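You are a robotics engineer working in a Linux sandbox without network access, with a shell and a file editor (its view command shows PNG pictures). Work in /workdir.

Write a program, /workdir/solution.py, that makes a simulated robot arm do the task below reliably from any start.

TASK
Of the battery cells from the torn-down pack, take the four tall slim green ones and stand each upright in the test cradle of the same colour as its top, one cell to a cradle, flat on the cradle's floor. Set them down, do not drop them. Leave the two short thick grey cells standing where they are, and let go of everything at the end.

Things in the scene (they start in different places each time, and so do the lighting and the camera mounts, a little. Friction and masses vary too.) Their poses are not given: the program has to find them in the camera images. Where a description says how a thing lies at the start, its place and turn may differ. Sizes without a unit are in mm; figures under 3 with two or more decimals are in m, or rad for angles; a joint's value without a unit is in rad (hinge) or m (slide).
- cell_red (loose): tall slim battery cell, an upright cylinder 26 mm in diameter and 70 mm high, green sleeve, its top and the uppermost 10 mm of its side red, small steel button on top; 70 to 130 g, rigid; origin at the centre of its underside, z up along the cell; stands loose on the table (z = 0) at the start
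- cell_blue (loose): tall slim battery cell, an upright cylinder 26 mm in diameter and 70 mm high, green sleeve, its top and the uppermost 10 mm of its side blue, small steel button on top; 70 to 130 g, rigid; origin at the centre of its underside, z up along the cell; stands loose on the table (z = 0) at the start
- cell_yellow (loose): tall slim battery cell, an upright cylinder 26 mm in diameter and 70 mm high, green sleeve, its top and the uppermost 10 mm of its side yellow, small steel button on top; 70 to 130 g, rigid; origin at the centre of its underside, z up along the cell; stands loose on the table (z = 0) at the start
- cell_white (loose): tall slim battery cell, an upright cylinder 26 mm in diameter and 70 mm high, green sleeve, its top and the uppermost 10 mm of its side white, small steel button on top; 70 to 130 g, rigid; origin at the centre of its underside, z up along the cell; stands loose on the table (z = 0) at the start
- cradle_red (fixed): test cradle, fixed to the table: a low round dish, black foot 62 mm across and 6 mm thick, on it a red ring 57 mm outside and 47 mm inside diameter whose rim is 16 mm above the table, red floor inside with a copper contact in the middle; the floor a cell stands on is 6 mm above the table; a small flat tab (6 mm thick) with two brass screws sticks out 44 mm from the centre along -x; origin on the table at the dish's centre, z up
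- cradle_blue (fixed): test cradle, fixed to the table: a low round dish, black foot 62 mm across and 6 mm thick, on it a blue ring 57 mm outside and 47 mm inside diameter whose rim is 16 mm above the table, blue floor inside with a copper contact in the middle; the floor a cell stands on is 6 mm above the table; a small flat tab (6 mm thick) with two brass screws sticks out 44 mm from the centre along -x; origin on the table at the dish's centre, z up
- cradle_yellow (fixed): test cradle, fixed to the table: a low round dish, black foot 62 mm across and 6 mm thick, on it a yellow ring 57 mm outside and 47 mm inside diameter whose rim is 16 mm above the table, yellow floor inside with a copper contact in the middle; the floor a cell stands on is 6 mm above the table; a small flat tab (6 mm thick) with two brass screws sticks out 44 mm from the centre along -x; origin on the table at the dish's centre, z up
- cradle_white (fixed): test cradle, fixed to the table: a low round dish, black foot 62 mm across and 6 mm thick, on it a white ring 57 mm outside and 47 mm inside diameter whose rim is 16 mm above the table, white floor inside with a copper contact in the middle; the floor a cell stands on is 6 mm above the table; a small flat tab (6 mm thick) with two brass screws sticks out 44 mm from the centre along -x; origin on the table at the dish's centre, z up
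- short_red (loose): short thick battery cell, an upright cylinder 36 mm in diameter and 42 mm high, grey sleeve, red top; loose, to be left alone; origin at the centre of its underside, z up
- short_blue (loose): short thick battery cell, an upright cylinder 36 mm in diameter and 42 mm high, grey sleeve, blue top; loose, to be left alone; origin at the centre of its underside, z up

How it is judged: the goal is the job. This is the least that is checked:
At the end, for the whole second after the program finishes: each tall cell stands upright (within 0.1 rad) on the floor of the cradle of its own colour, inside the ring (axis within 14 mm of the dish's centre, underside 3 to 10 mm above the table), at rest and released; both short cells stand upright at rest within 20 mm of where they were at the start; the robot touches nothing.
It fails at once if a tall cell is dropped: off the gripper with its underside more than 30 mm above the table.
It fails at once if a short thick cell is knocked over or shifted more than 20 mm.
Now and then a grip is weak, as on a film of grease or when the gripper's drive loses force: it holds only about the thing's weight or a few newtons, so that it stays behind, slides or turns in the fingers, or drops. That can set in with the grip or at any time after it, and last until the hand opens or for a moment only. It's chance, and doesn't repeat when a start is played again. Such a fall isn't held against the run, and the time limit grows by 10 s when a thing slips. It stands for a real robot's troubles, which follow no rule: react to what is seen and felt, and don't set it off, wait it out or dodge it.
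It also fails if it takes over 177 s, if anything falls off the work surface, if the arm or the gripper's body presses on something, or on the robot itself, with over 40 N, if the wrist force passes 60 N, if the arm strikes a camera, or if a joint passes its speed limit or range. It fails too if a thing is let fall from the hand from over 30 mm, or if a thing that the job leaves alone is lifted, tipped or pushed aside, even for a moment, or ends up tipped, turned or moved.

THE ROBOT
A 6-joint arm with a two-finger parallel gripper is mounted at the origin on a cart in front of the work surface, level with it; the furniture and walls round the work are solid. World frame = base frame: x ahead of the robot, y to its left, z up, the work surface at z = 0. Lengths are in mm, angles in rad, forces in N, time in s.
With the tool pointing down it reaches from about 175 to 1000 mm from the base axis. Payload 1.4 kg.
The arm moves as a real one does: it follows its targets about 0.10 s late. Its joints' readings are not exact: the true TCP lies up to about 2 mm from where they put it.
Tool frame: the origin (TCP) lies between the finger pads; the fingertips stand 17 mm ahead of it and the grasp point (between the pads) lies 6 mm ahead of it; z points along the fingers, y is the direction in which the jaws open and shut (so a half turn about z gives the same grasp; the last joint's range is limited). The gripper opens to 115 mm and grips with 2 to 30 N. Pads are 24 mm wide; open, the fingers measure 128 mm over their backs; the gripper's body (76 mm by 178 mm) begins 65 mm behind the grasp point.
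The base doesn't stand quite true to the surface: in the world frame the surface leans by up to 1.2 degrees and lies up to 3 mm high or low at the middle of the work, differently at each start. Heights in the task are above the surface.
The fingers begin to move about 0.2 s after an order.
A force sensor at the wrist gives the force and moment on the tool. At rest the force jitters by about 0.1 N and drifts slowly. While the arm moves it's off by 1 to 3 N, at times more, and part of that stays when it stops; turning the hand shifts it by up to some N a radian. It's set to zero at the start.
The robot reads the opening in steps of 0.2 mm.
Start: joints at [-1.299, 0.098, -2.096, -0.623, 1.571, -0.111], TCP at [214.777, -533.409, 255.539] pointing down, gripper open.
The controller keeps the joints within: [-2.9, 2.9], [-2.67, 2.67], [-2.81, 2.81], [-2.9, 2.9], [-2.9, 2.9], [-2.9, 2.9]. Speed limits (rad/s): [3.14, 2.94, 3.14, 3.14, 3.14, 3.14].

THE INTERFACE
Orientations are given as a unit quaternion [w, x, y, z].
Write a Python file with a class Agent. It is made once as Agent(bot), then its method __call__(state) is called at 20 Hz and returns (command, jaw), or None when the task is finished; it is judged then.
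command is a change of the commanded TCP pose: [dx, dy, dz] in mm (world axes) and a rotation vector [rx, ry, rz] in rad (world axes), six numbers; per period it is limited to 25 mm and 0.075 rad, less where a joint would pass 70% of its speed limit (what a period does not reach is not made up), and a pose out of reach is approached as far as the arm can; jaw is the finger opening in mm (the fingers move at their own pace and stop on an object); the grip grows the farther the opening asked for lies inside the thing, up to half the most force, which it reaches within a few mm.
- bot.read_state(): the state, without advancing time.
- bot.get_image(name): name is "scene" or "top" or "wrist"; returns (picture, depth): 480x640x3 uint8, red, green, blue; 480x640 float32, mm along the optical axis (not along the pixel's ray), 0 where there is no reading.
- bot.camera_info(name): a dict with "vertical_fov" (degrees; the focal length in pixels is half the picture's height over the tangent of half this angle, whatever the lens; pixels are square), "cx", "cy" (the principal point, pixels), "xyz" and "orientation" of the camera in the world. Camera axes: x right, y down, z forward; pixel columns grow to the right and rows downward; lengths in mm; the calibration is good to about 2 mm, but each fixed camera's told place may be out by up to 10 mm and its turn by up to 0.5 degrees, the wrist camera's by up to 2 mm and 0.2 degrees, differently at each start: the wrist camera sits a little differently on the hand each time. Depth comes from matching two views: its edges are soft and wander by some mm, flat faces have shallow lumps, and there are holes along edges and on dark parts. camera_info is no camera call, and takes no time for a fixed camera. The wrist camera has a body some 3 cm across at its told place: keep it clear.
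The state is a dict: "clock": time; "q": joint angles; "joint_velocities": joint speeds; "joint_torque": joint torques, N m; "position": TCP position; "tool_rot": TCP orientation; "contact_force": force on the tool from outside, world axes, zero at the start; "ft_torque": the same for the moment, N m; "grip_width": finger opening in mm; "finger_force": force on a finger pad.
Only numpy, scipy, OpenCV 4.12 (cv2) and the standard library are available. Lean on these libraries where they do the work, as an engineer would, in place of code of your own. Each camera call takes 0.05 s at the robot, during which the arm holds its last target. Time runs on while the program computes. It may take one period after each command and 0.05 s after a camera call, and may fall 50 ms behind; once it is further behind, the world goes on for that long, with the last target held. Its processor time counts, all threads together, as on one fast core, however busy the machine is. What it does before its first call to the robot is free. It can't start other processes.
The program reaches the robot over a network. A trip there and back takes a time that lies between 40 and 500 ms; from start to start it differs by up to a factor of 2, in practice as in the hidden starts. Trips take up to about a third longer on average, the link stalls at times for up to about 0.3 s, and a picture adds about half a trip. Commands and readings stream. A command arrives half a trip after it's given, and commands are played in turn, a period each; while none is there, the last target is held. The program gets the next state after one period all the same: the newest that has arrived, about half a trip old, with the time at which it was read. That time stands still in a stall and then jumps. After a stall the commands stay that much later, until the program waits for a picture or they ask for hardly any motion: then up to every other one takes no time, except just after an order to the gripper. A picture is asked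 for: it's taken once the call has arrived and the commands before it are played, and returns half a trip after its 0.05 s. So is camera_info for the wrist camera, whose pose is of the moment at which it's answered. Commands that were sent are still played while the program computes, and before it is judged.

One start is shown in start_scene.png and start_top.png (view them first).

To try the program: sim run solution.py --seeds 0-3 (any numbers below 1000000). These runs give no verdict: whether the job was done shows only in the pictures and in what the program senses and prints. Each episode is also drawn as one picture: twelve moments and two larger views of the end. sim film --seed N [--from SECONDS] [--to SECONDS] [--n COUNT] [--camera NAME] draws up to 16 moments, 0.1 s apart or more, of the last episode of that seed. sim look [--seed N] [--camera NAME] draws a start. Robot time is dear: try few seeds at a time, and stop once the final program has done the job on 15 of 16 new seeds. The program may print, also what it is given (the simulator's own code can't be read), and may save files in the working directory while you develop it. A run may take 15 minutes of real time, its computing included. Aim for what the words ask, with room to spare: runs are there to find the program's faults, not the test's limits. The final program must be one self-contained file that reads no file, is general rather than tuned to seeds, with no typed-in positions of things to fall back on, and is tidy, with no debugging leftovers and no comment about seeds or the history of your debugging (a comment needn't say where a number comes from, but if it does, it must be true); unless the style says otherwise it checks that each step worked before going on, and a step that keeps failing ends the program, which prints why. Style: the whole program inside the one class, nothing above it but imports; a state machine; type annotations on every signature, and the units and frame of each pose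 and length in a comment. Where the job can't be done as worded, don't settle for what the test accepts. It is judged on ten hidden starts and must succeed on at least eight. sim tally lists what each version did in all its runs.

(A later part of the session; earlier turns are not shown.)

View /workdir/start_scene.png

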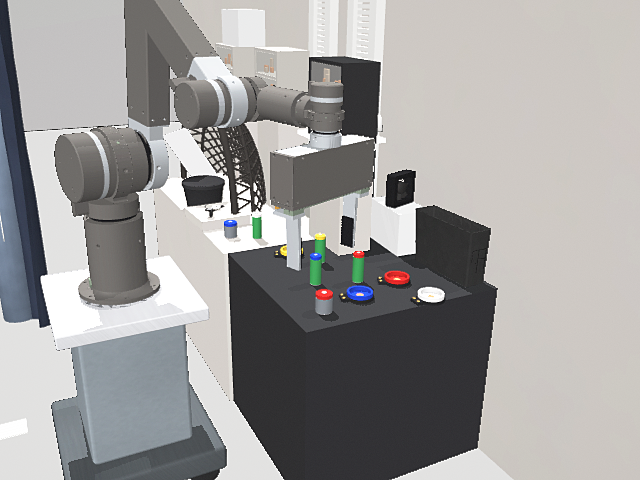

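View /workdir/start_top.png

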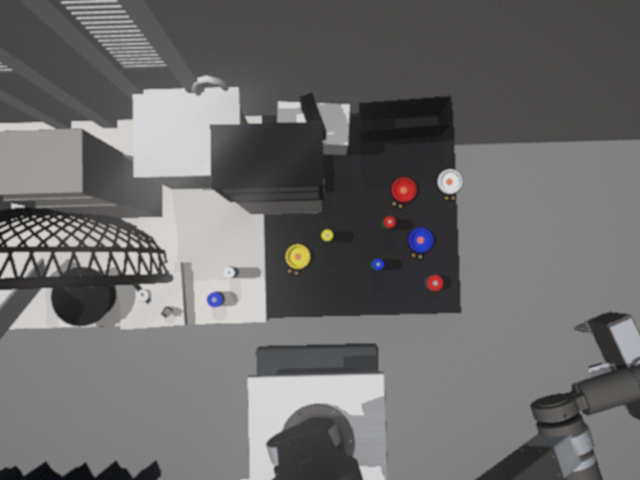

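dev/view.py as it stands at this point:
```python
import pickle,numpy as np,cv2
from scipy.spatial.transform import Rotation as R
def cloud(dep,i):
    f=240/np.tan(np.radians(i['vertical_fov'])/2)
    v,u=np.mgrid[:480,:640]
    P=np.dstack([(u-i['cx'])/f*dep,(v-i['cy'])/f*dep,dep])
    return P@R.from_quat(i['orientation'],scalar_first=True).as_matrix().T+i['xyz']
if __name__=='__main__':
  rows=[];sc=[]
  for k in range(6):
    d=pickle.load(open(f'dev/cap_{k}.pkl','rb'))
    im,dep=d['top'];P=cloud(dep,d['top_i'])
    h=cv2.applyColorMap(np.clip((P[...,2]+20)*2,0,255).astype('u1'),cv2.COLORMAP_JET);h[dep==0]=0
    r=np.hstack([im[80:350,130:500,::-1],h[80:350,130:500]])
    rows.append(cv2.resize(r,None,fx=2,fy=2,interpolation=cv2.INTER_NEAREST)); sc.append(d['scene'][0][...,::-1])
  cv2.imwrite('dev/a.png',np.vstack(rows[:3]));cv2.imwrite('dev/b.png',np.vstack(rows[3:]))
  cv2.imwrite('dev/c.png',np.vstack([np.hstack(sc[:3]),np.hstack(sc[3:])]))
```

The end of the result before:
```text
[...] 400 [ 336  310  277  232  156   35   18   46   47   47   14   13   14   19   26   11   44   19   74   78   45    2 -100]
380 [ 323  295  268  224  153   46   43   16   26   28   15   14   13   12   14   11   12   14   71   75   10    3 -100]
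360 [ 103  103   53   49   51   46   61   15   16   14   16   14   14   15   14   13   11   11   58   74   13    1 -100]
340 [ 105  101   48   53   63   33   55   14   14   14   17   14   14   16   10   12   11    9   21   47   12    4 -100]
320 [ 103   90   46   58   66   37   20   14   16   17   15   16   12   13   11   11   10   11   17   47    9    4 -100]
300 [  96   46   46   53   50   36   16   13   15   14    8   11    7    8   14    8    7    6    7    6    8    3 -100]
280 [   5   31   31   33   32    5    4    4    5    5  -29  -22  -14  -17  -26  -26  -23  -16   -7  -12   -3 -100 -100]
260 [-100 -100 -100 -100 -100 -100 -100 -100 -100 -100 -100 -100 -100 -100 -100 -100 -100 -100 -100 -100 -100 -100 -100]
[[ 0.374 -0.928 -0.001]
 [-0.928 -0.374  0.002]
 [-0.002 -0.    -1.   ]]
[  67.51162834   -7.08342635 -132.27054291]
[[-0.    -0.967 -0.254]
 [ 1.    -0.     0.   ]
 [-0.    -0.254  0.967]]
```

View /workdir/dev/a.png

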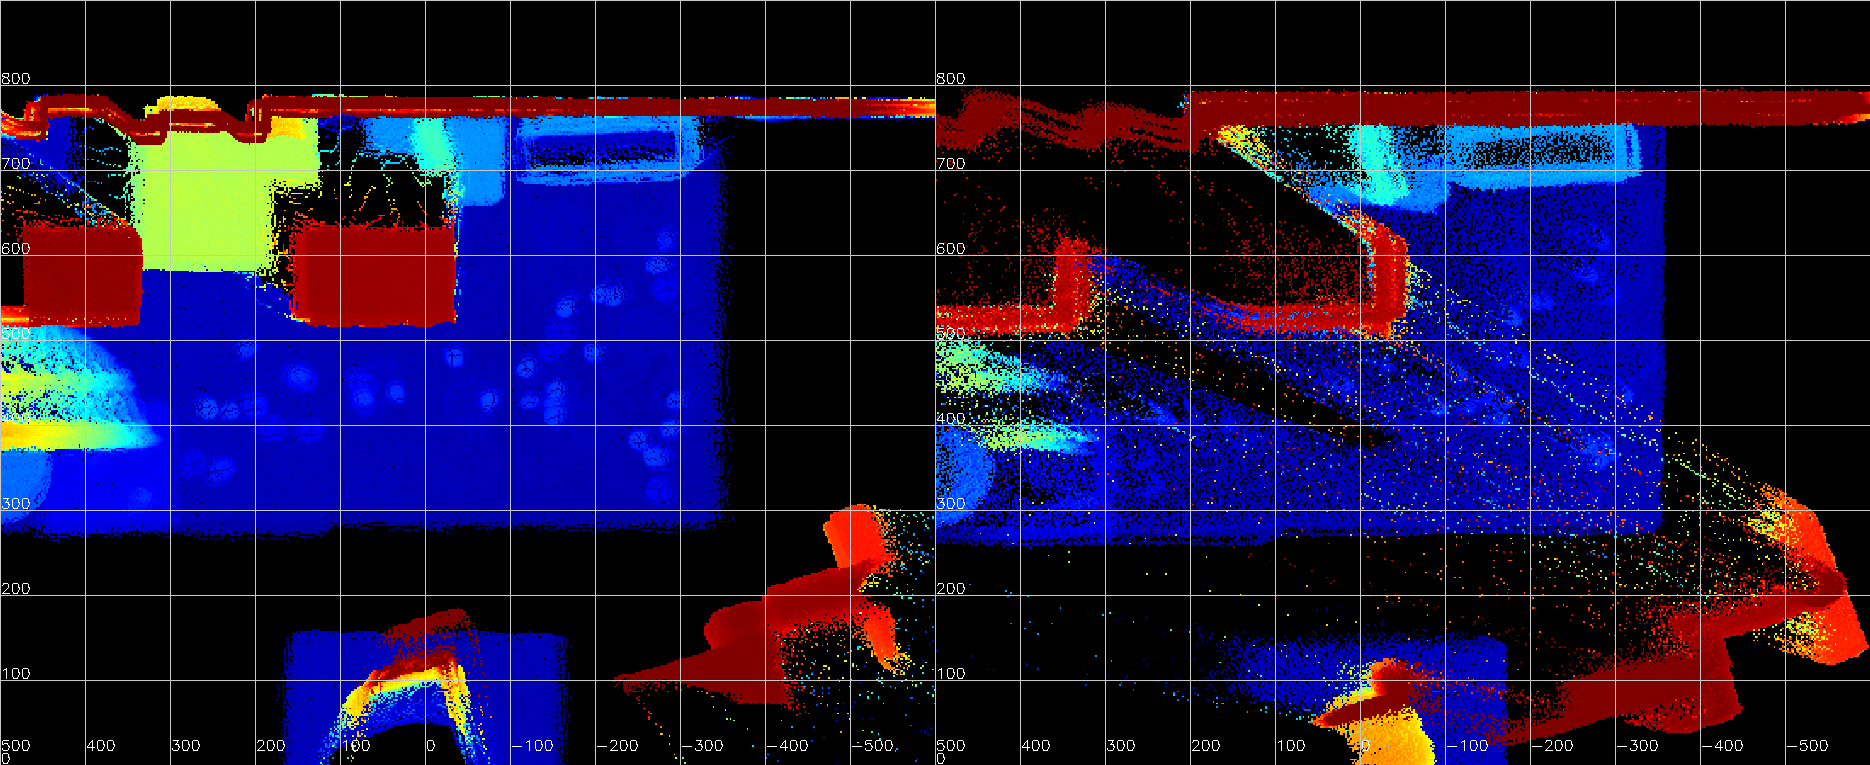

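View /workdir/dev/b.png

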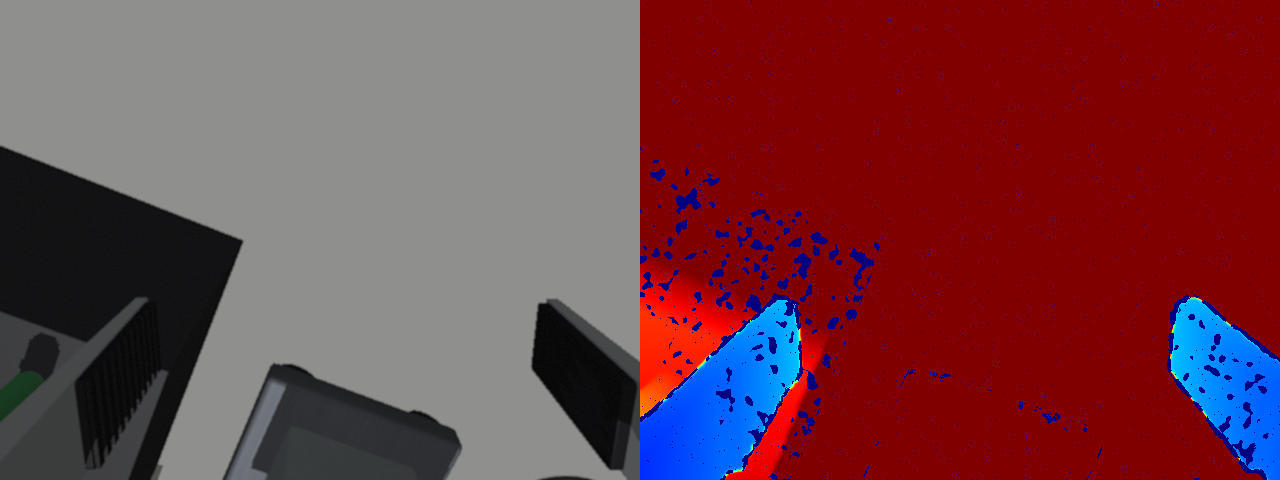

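```bash
cd /workdir; cat > dev/cap2.py <<'E'
import numpy as np, pickle, os
from scipy.spatial.transform import Rotation as R
def ori(yaw,tilt): return R.from_euler('ZY',[yaw,-tilt])*R.from_euler('x',np.pi)
class Agent:
    def __init__(s,bot):
        s.bot=bot; s.g=None; s.log=[]; s.pics=[]
    def __call__(s,st):
        s.st=st; s.log.append(st)
        if s.g is None:
            s.p=st['position'].copy(); s.r=R.from_quat(st['tool_rot'],scalar_first=True); s.jaw=115; s.g=s.run()
        return next(s.g,None)
    def go(s,p,r,hold=16):
        p=np.array(p,float);d=p-s.p;w=(r*s.r.inv()).as_rotvec()
        n=int(max(np.linalg.norm(d)/8,np.linalg.norm(w)/.03,8))
        u=(1-np.cos(np.linspace(0,np.pi,n+1)))/2
        for k in np.diff(u): yield np.r_[d*k,w*k],s.jaw
        s.p,s.r=p,r
        for _ in range(hold): yield np.zeros(6),s.jaw
        print(s.st['clock'],(s.st['position']-p).round(2),(R.from_quat(s.st['tool_rot'],scalar_first=True)*r.inv()).as_rotvec().round(4),s.st['q'].round(2),s.st['contact_force'].round(2))
    def pic(s,*names):
        d={'st':s.st}
        for n in names: d[n]=s.bot.get_image(n); d[n+'_i']=s.bot.camera_info(n)
        s.pics.append(d)
    def run(s):
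        s.pic('top');s.pic('top')
        for p,yaw,t in [((480,-230,230),-.4,.3),((380,-220,200),-.4,.44),((390,-30,200),0,.44),((370,170,200),.3,.44),((360,0,160),0,.44),((330,-200,260),1.1,0),((330,-200,260),-1.6,.5),((380,-200,260),0,.8)]:
            yield from s.go(p,ori(yaw,t)); s.pic('wrist','scene','top')
        s.jaw=26
        yield from s.go((380,-200,260),ori(-1.57,0),40); s.pic('wrist','scene','top')
        k=len([f for f in os.listdir('/workdir/dev') if f.startswith('w_')])
        pickle.dump((s.log,s.pics),open(f'/workdir/dev/w_{k}.pkl','wb'))
E
sim run dev/cap2.py --seeds 4; ls pics
cat > dev/v2.py <<'E'
import sys;sys.path.insert(0,'dev')
from view import *
log,pics=pickle.load(open('dev/w_0.pkl','rb'))
rows=[]
for d in pics[2:7]:
    im,dep=d['wrist'];P=cloud(dep,d['wrist_i'])
    h=cv2.applyColorMap(np.clip((P[...,2]+10)*2.8,0,255).astype('u1'),cv2.COLORMAP_JET);h[dep==0]=0
    rows.append(np.hstack([im[...,::-1],h,d['scene'][0][...,::-1]]))
cv2.imwrite('dev/a.png',np.vstack(rows[:4]))
E
python3 dev/v2.py
```

View /workdir/dev/a.png

```text
seed 4: ran (45.39 s, 0.11 s of it while the program computed)
  peaks (forces smoothed over 0.04 s; joint_speed as a share of its limit): {'wrist_N': 2.01, 'joint_speed': 0.41}
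  printed:
    3.9667 [ 0.11 -0.81  1.18] [-0.0012 -0.0022 -0.0004] [-0.59  0.06 -2.39 -1.18  1.63 -0.18] [ 1.67 -1.11  0.13]
    7.2917 [ 1.   -1.28  2.15] [-0.0027 -0.0038  0.0002] [-0.73  0.02 -2.68 -1.56  1.71 -0.31] [ 1.66 -1.21  0.16]
    11.0333 [ 0.05 -0.81  1.25] [-0.0003 -0.0027 -0.0004] [-0.31 -0.1  -2.8  -1.55  1.7  -0.28] [ 2.75 -1.37  0.22]
    14.8833 [ 0.12 -0.91  1.09] [ 0.0004 -0.0022 -0.0006] [ 0.26 -0.03 -2.76 -1.6   1.59 -0.03] [ 3.88 -1.29  0.21]
    18.55 [27.47  4.76  3.62] [-0.0027  0.0032 -0.0006] [-0.19  0.15 -2.81 -1.82  1.65 -0.18] [ 2.95 -1.48  0.11]
    23.075 [25.37  5.28  1.55] [-0.0057  0.0022 -0.0003] [-0.66 -0.35 -2.46 -0.54  1.56 -1.76] [ 5.87  1.1  -0.01]
    30.1667 [26.04  4.92  2.51] [ 0.0065  0.0017 -0.0012] [-0.45 -0.3  -2.6  -0.94  1.12  1.1 ] [-0.54  2.28 -0.02]
    35.475 [26.06  5.15  2.41] [-0.0015  0.0066 -0.0012] [-0.82  0.03 -2.71 -1.77  2.12 -0.65] [ 1.96 -1.62 -0.14]
    42.0583 [26.05  4.91  2.48] [ 0.0065  0.0023 -0.0001] [-0.59 -0.22 -2.37 -0.57  1.57  0.98] [-0.27  0.99  0.04]
seed 4 drawn, picture: /workdir/pics/film_7_4.png
1 run
film_7_4.png
```

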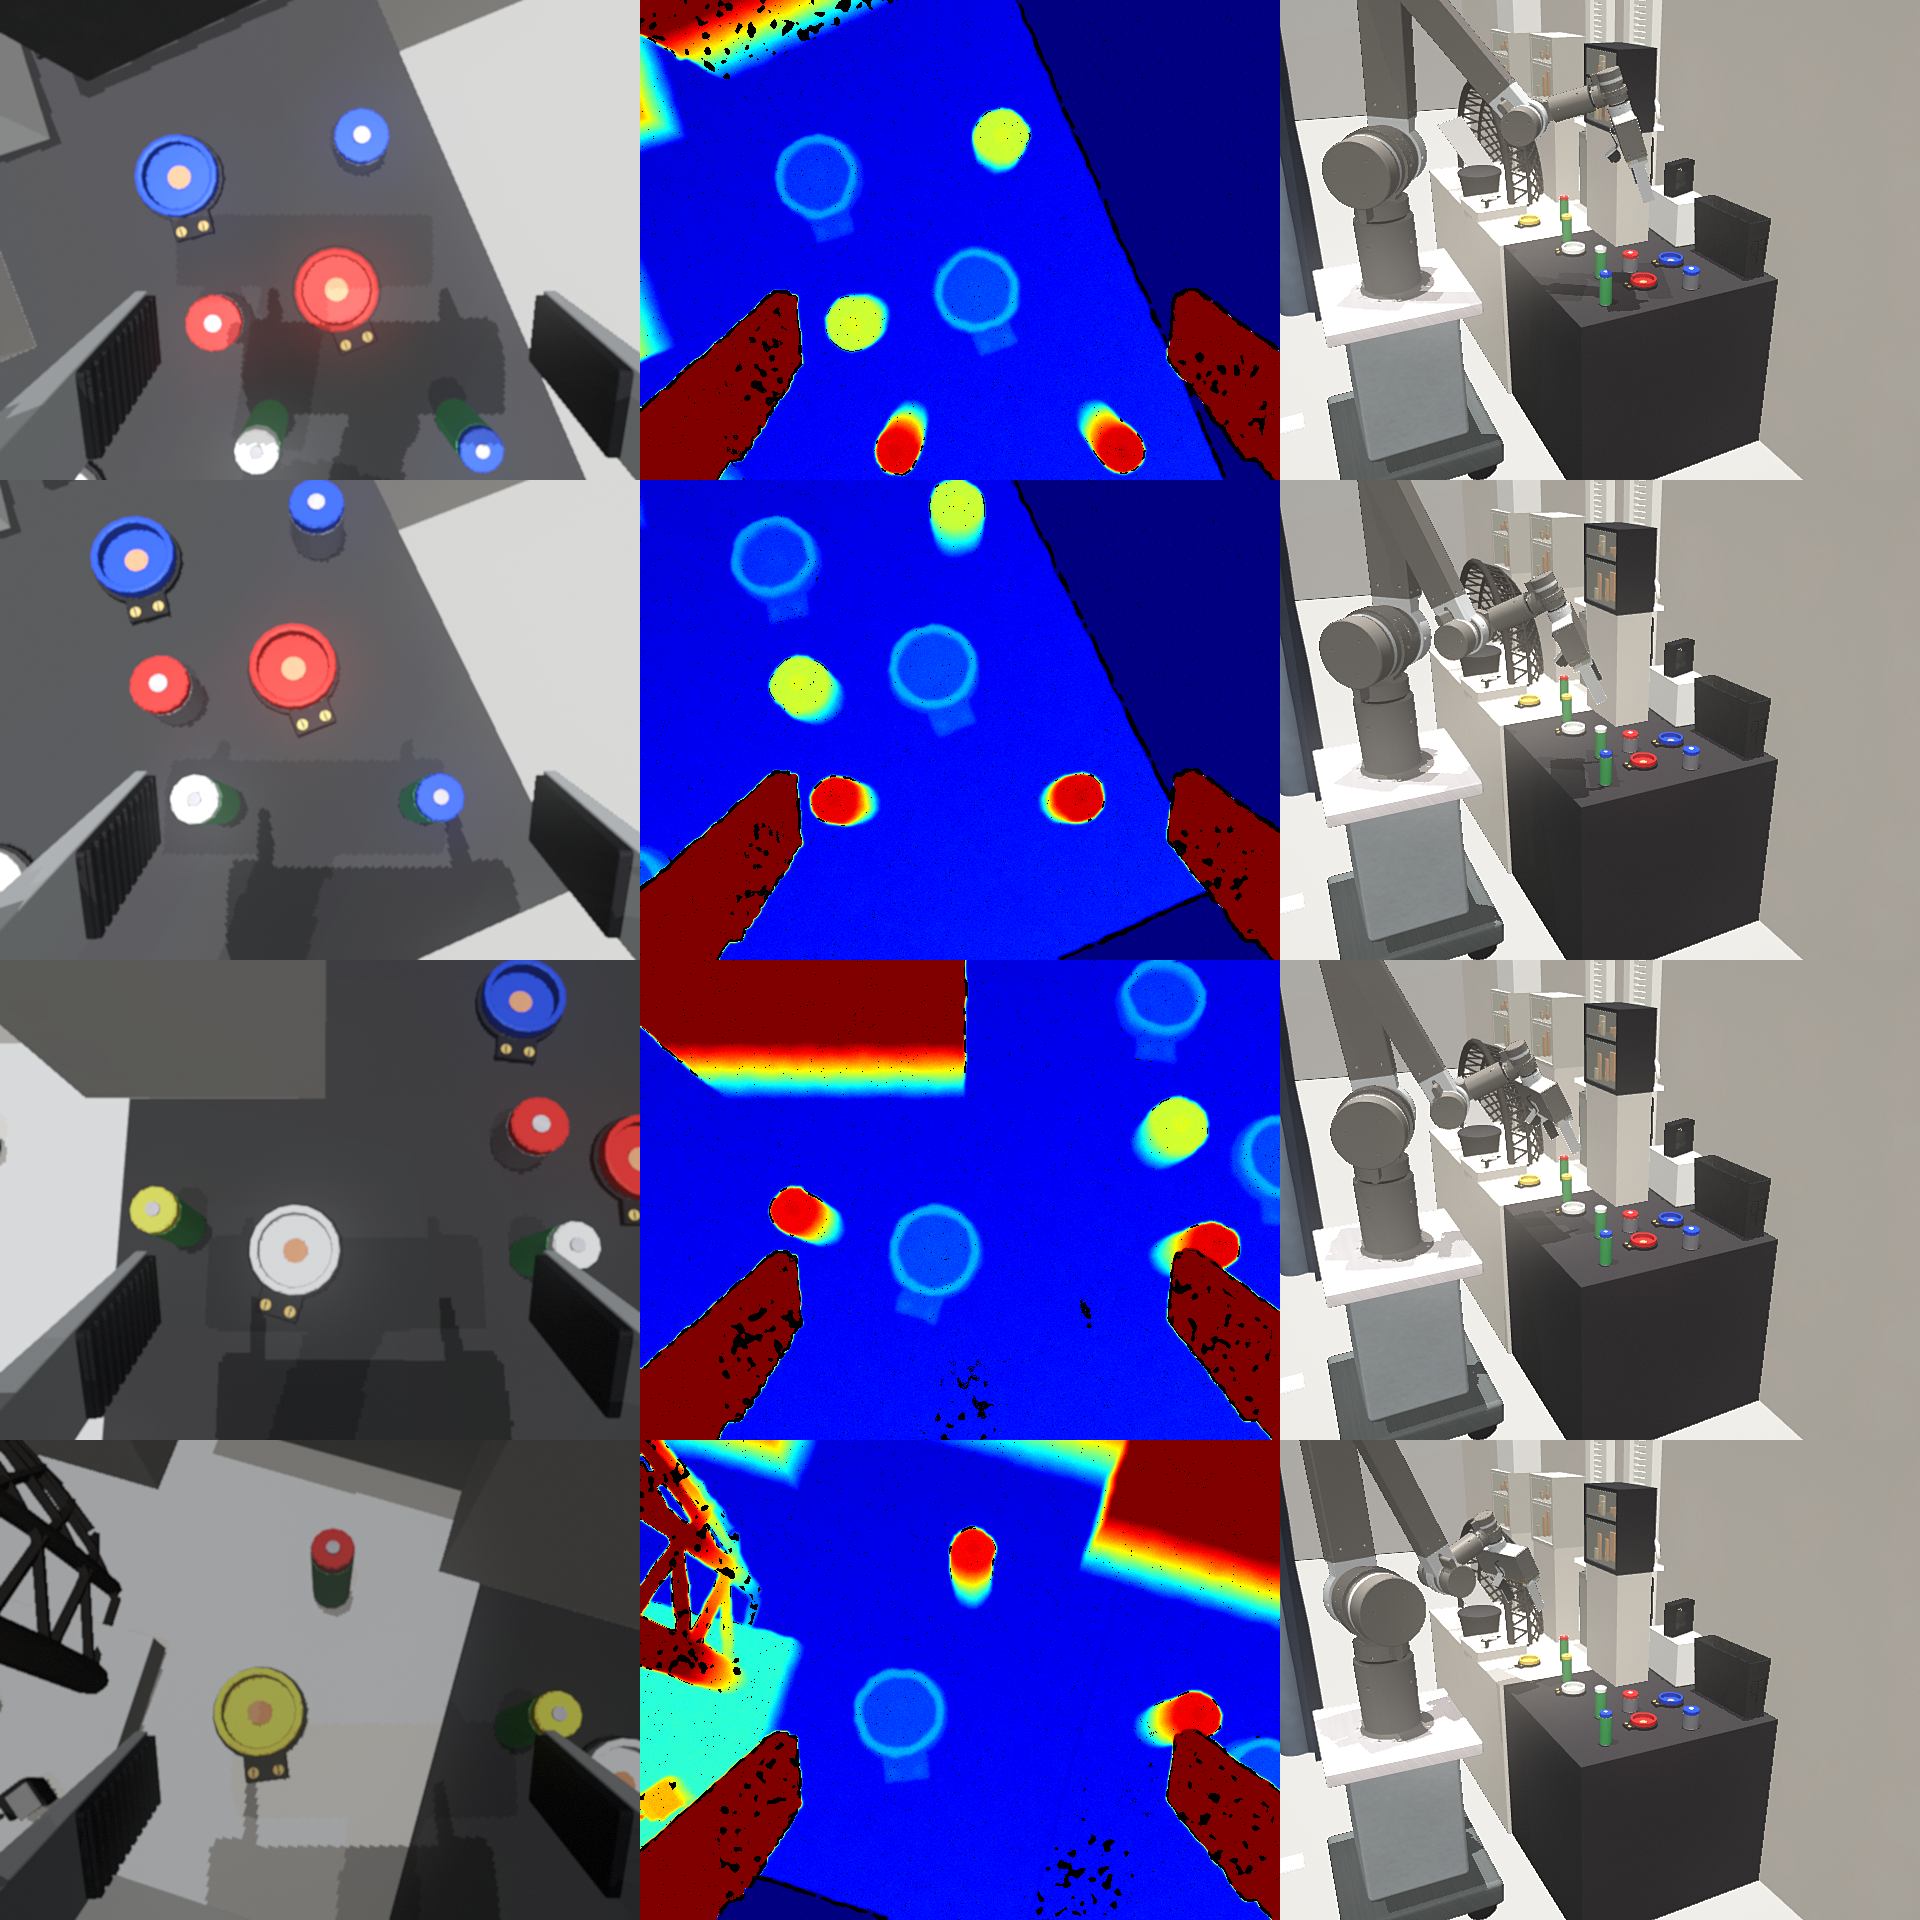

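```bash
cd /workdir; cat > dev/kin.py <<'E'
import sys;sys.path.insert(0,'dev')
from view import *
from scipy.optimize import least_squares
log,pics=pickle.load(open('dev/w_0.pkl','rb'))
Q=np.array([s['q'] for s in log]);Pp=np.array([s['position'] for s in log]);Rr=R.from_quat([s['tool_rot'] for s in log],scalar_first=True)
def rot(a,t): return R.from_euler(a,t)
import itertools
# orientation: Rz(q1) Ry(a) Rx(s5*(q5-pi/2)) Rz(s6 q6) Rx(pi)
for s,s5,s6 in itertools.product((1,-1),repeat=3):
    a=s*(Q[:,1]-Q[:,2]+Q[:,3]-np.pi/2)
    M=rot('z',Q[:,0])*rot('y',a)*rot('x',s5*(Q[:,4]-np.pi/2))*rot('z',s6*Q[:,5])*rot('x',np.pi)
    print(s,s5,s6,(M*Rr.inv()).magnitude().max())
    if (M*Rr.inv()).magnitude().max()<.02: S=s
A=[rot('z',Q[:,0]),rot('z',Q[:,0])*rot('y',S*Q[:,1]),rot('z',Q[:,0])*rot('y',S*(Q[:,1]-Q[:,2])),rot('z',Q[:,0])*rot('y',S*(Q[:,1]-Q[:,2]+Q[:,3]-np.pi/2)),Rr]
cols=[A[0].as_matrix()]+[a.as_matrix()[:,:,[0,2]] for a in A[1:4]]+[A[4].as_matrix()]
X=np.concatenate(cols,2).reshape(-1,12);c=np.linalg.lstsq(X,Pp.ravel(),rcond=None)[0];print(c.round(2),np.abs(X@c-Pp.ravel()).max())
# hand shape in tool frame
pts=[];pw=[]
for d in pics[2:]:
  st=d['st'];Rt=R.from_quat(st['tool_rot'],scalar_first=True)
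  for c in ('scene','top'):
    dep=d[c][1];g=cv2.morphologyEx(dep,cv2.MORPH_GRADIENT,np.ones((3,3)))
    P=cloud(dep,d[c+'_i'])[(dep>0)&(g<25)];P=P[(P[:,2]>130)&(P[:,0]<505)&(P[:,1]<300)]
    pts.append(Rt.inv().apply(P-st['position']))
    q=st['q'];pw.append(rot('z',q[0]).inv().apply(P))
T=np.vstack(pts);T=T[(np.abs(T[:,:2])<200).all(1)&(T[:,2]>-370)]
def draw(a,b,lo=(-200,-370),n=400,s=2):
    im=np.zeros((n*s,n*s,3),'u1');i=((b-lo[1])*s).astype(int);j=((a-lo[0])*s).astype(int);ok=(i>=0)&(j>=0)&(i<n*s)&(j<n*s);im[i[ok],j[ok]]=255
    for v in range(-1000,1000,50):
        cv2.line(im,(int((v-lo[0])*s),0),(int((v-lo[0])*s),9999),(0,120,0));cv2.line(im,(0,int((v-lo[1])*s)),(9999,int((v-lo[1])*s)),(0,120,0))
        cv2.putText(im,str(v),(int((v-lo[0])*s),12),0,.4,(0,255,255));cv2.putText(im,str(v),(0,int((v-lo[1])*s)),0,.4,(0,255,255))
    return im
W=np.vstack(pw[:2]);
cv2.imwrite('dev/a.png',np.vstack([np.hstack([draw(T[:,0],T[:,2]),draw(T[:,1],T[:,2])]),np.hstack([draw(W[:,0],-W[:,2],(-150,-850),800,1),draw(W[:,0],-W[:,1],(-150,-400),800,1)])]))
print(pics[2]['st'])
cv2.imwrite('dev/b.png',np.vstack([np.hstack([pics[k]['scene'][0][...,::-1],pics[k]['top'][0][...,::-1],pics[k]['wrist'][0][...,::-1]]) for k in (7,8,10)]))
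E
python3 dev/kin.py
```

View /workdir/dev/a.png

View /workdir/dev/b.png

```text
1 1 1 3.122484817295098
1 1 -1 5.922085851048822e-16
1 -1 1 3.122485513569069
1 -1 -1 1.09792080214621
-1 1 1 3.121697359431095
-1 1 -1 1.3842562568372392
-1 -1 1 3.122506971672978
-1 -1 -1 1.5872380091648852
[  0.    63.92 276.99  -0.   434.44  -0.   443.94 168.39   0.    -0.
   0.   194.87] 5.684341886080801e-13
{'clock': 3.9667, 'q': array([-0.58893175,  0.06275577, -2.3900565 , -1.17948867,  1.62642605,
       -0.18027499]), 'joint_velocities': array([ 8.15171642e-05,  4.04817821e-04, -9.40547545e-04,  9.95922564e-04,
        3.09013561e-04, -7.32437367e-04]), 'joint_torque': array([  0.60397746, -12.77498217,  12.9064017 ,  -2.67681741,
        -0.04936554,  -0.11992925]), 'position': array([ 480.1052919 , -230.81491912,  231.1762322 ]), 'tool_rot': array([ 0.03008263,  0.96884796, -0.19655605,  0.14762921]), 'contact_force': array([ 1.67014317, -1.1107516 ,  0.13234535]), 'ft_torque': array([0.03091472, 0.08360845, 0.0115036 ]), 'finger_force': 0.0, 'grip_width': 114.988}
```

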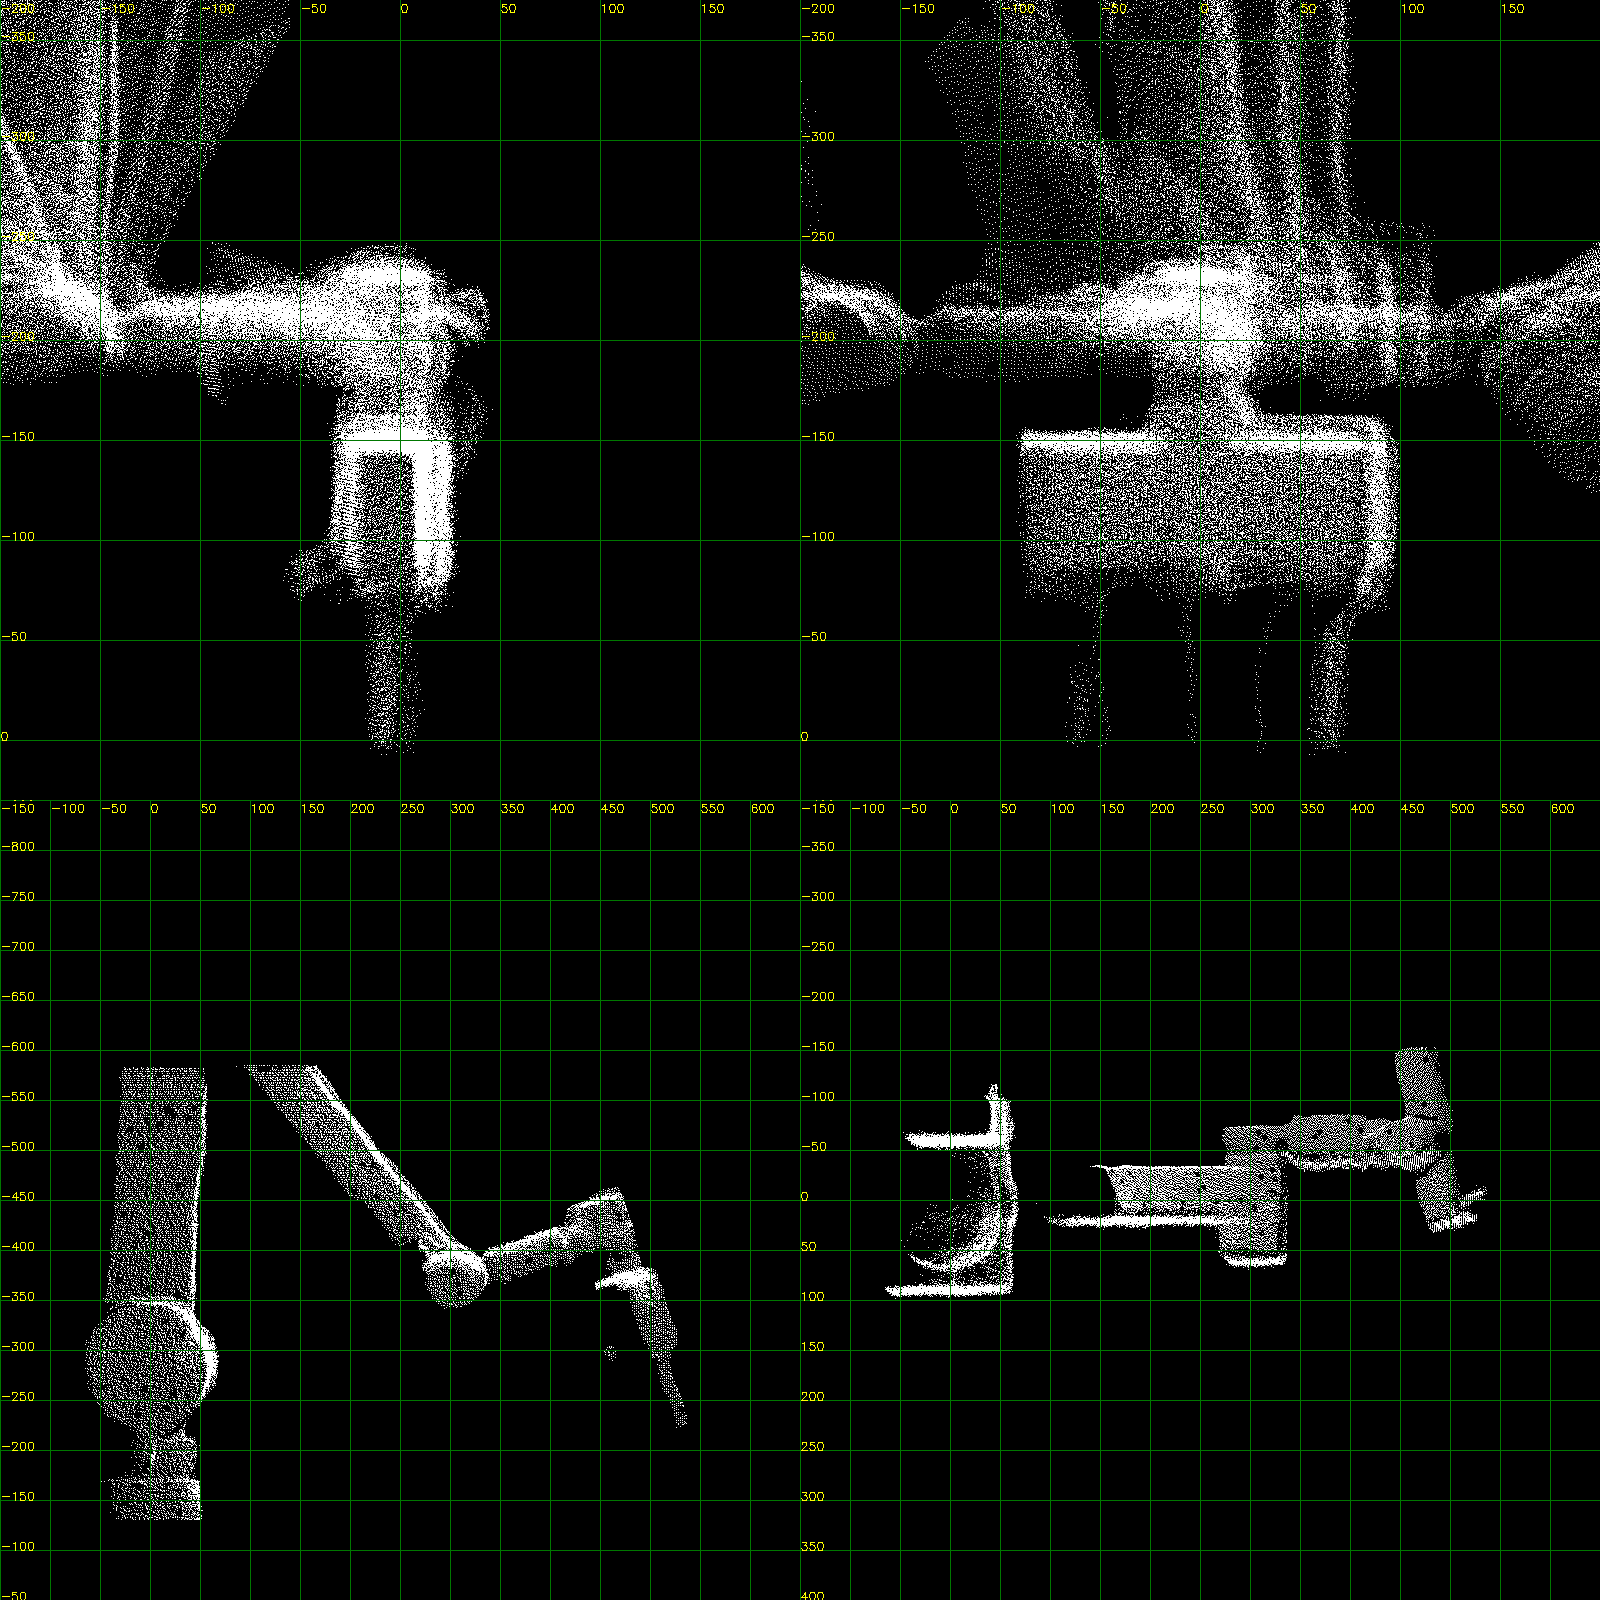

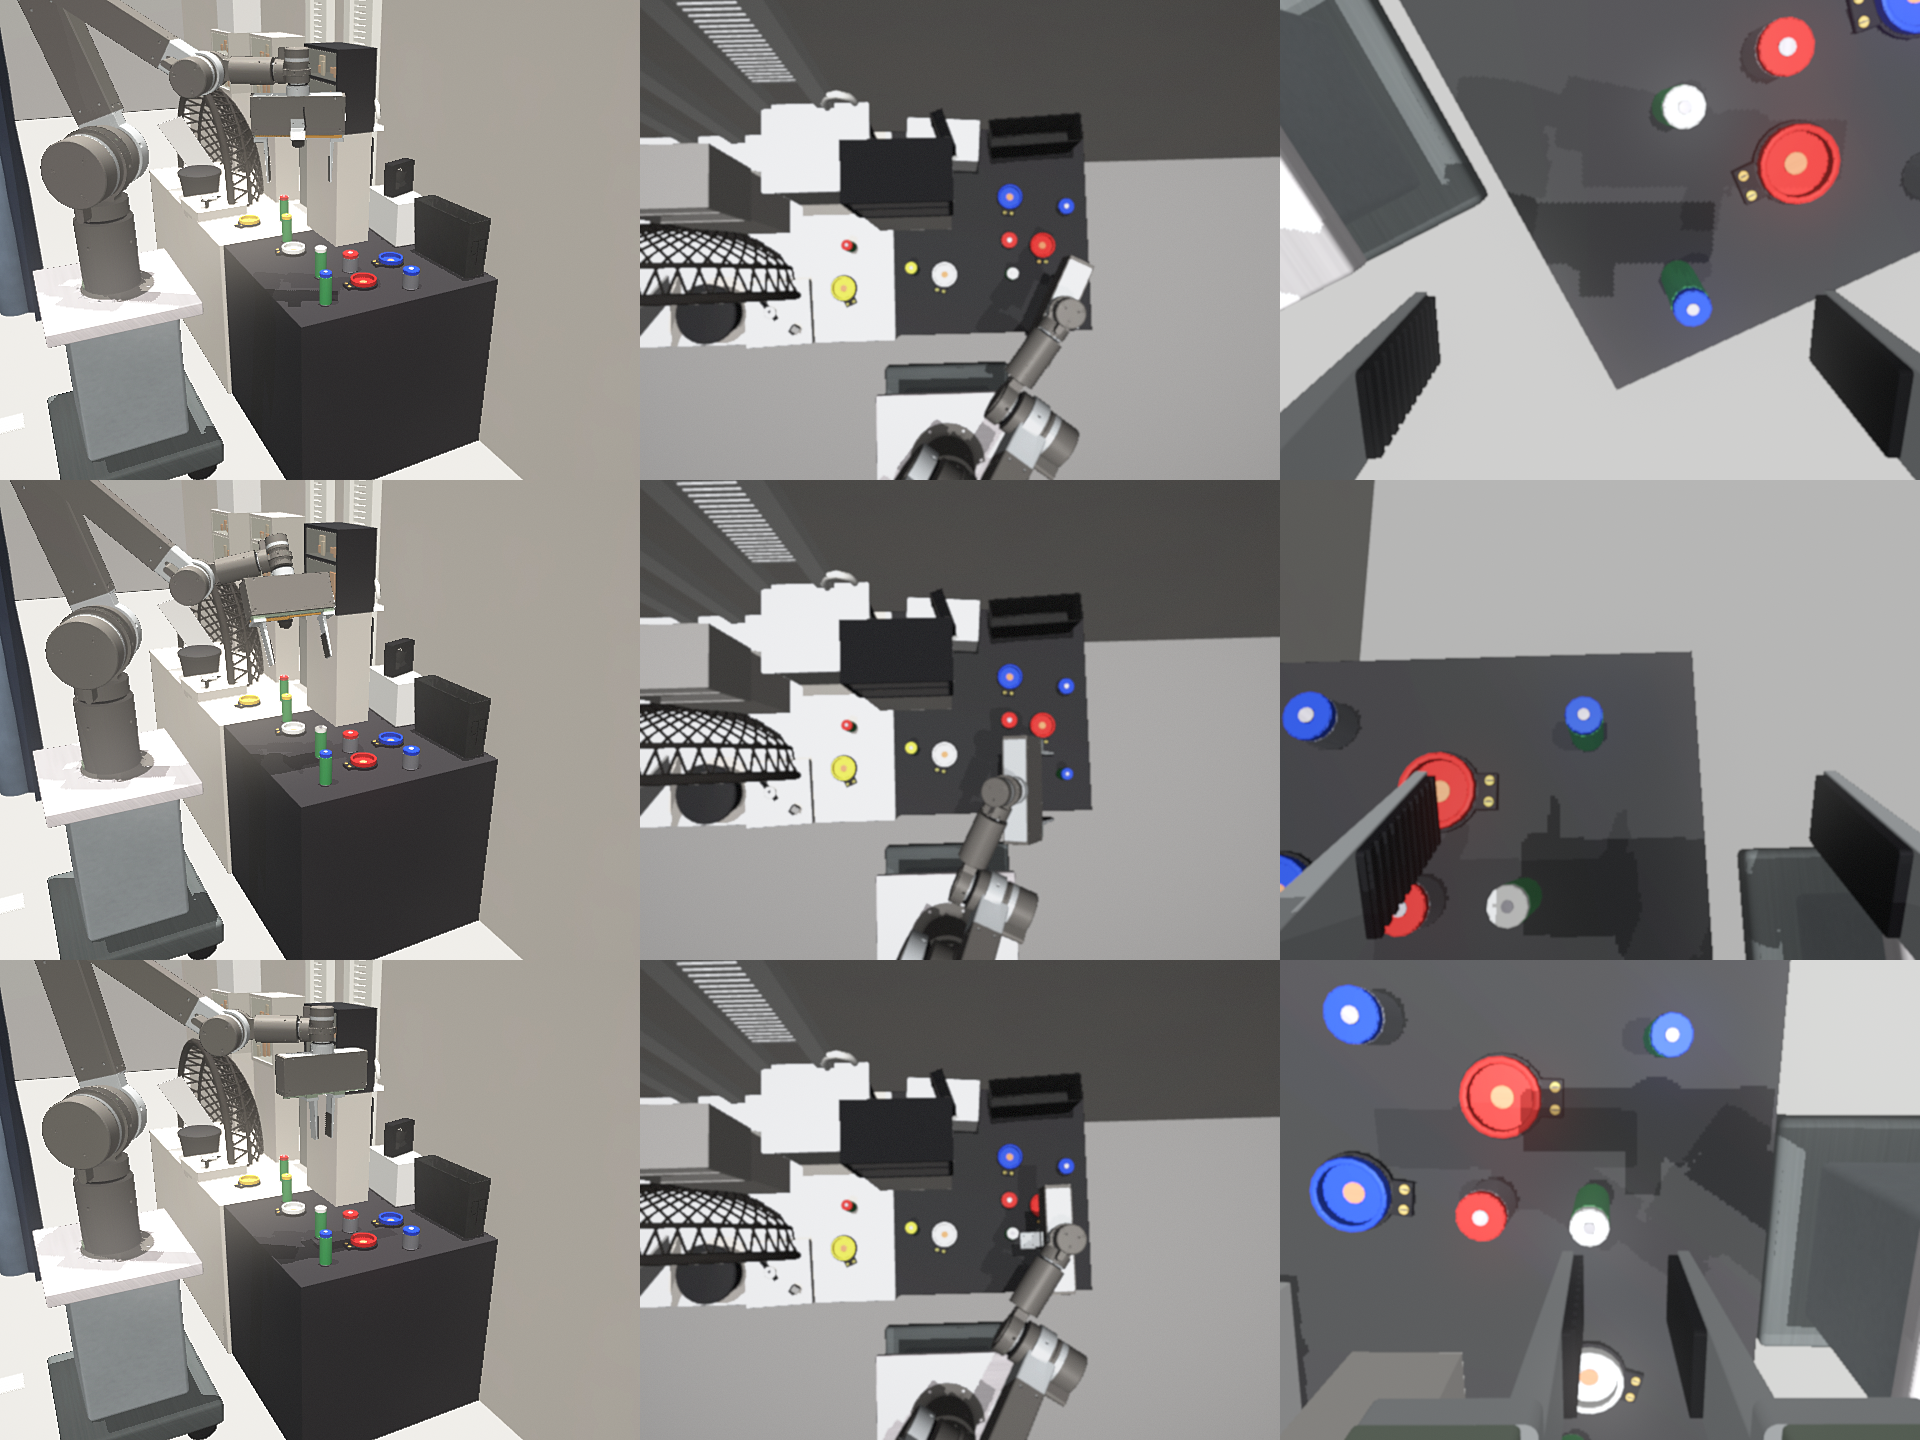

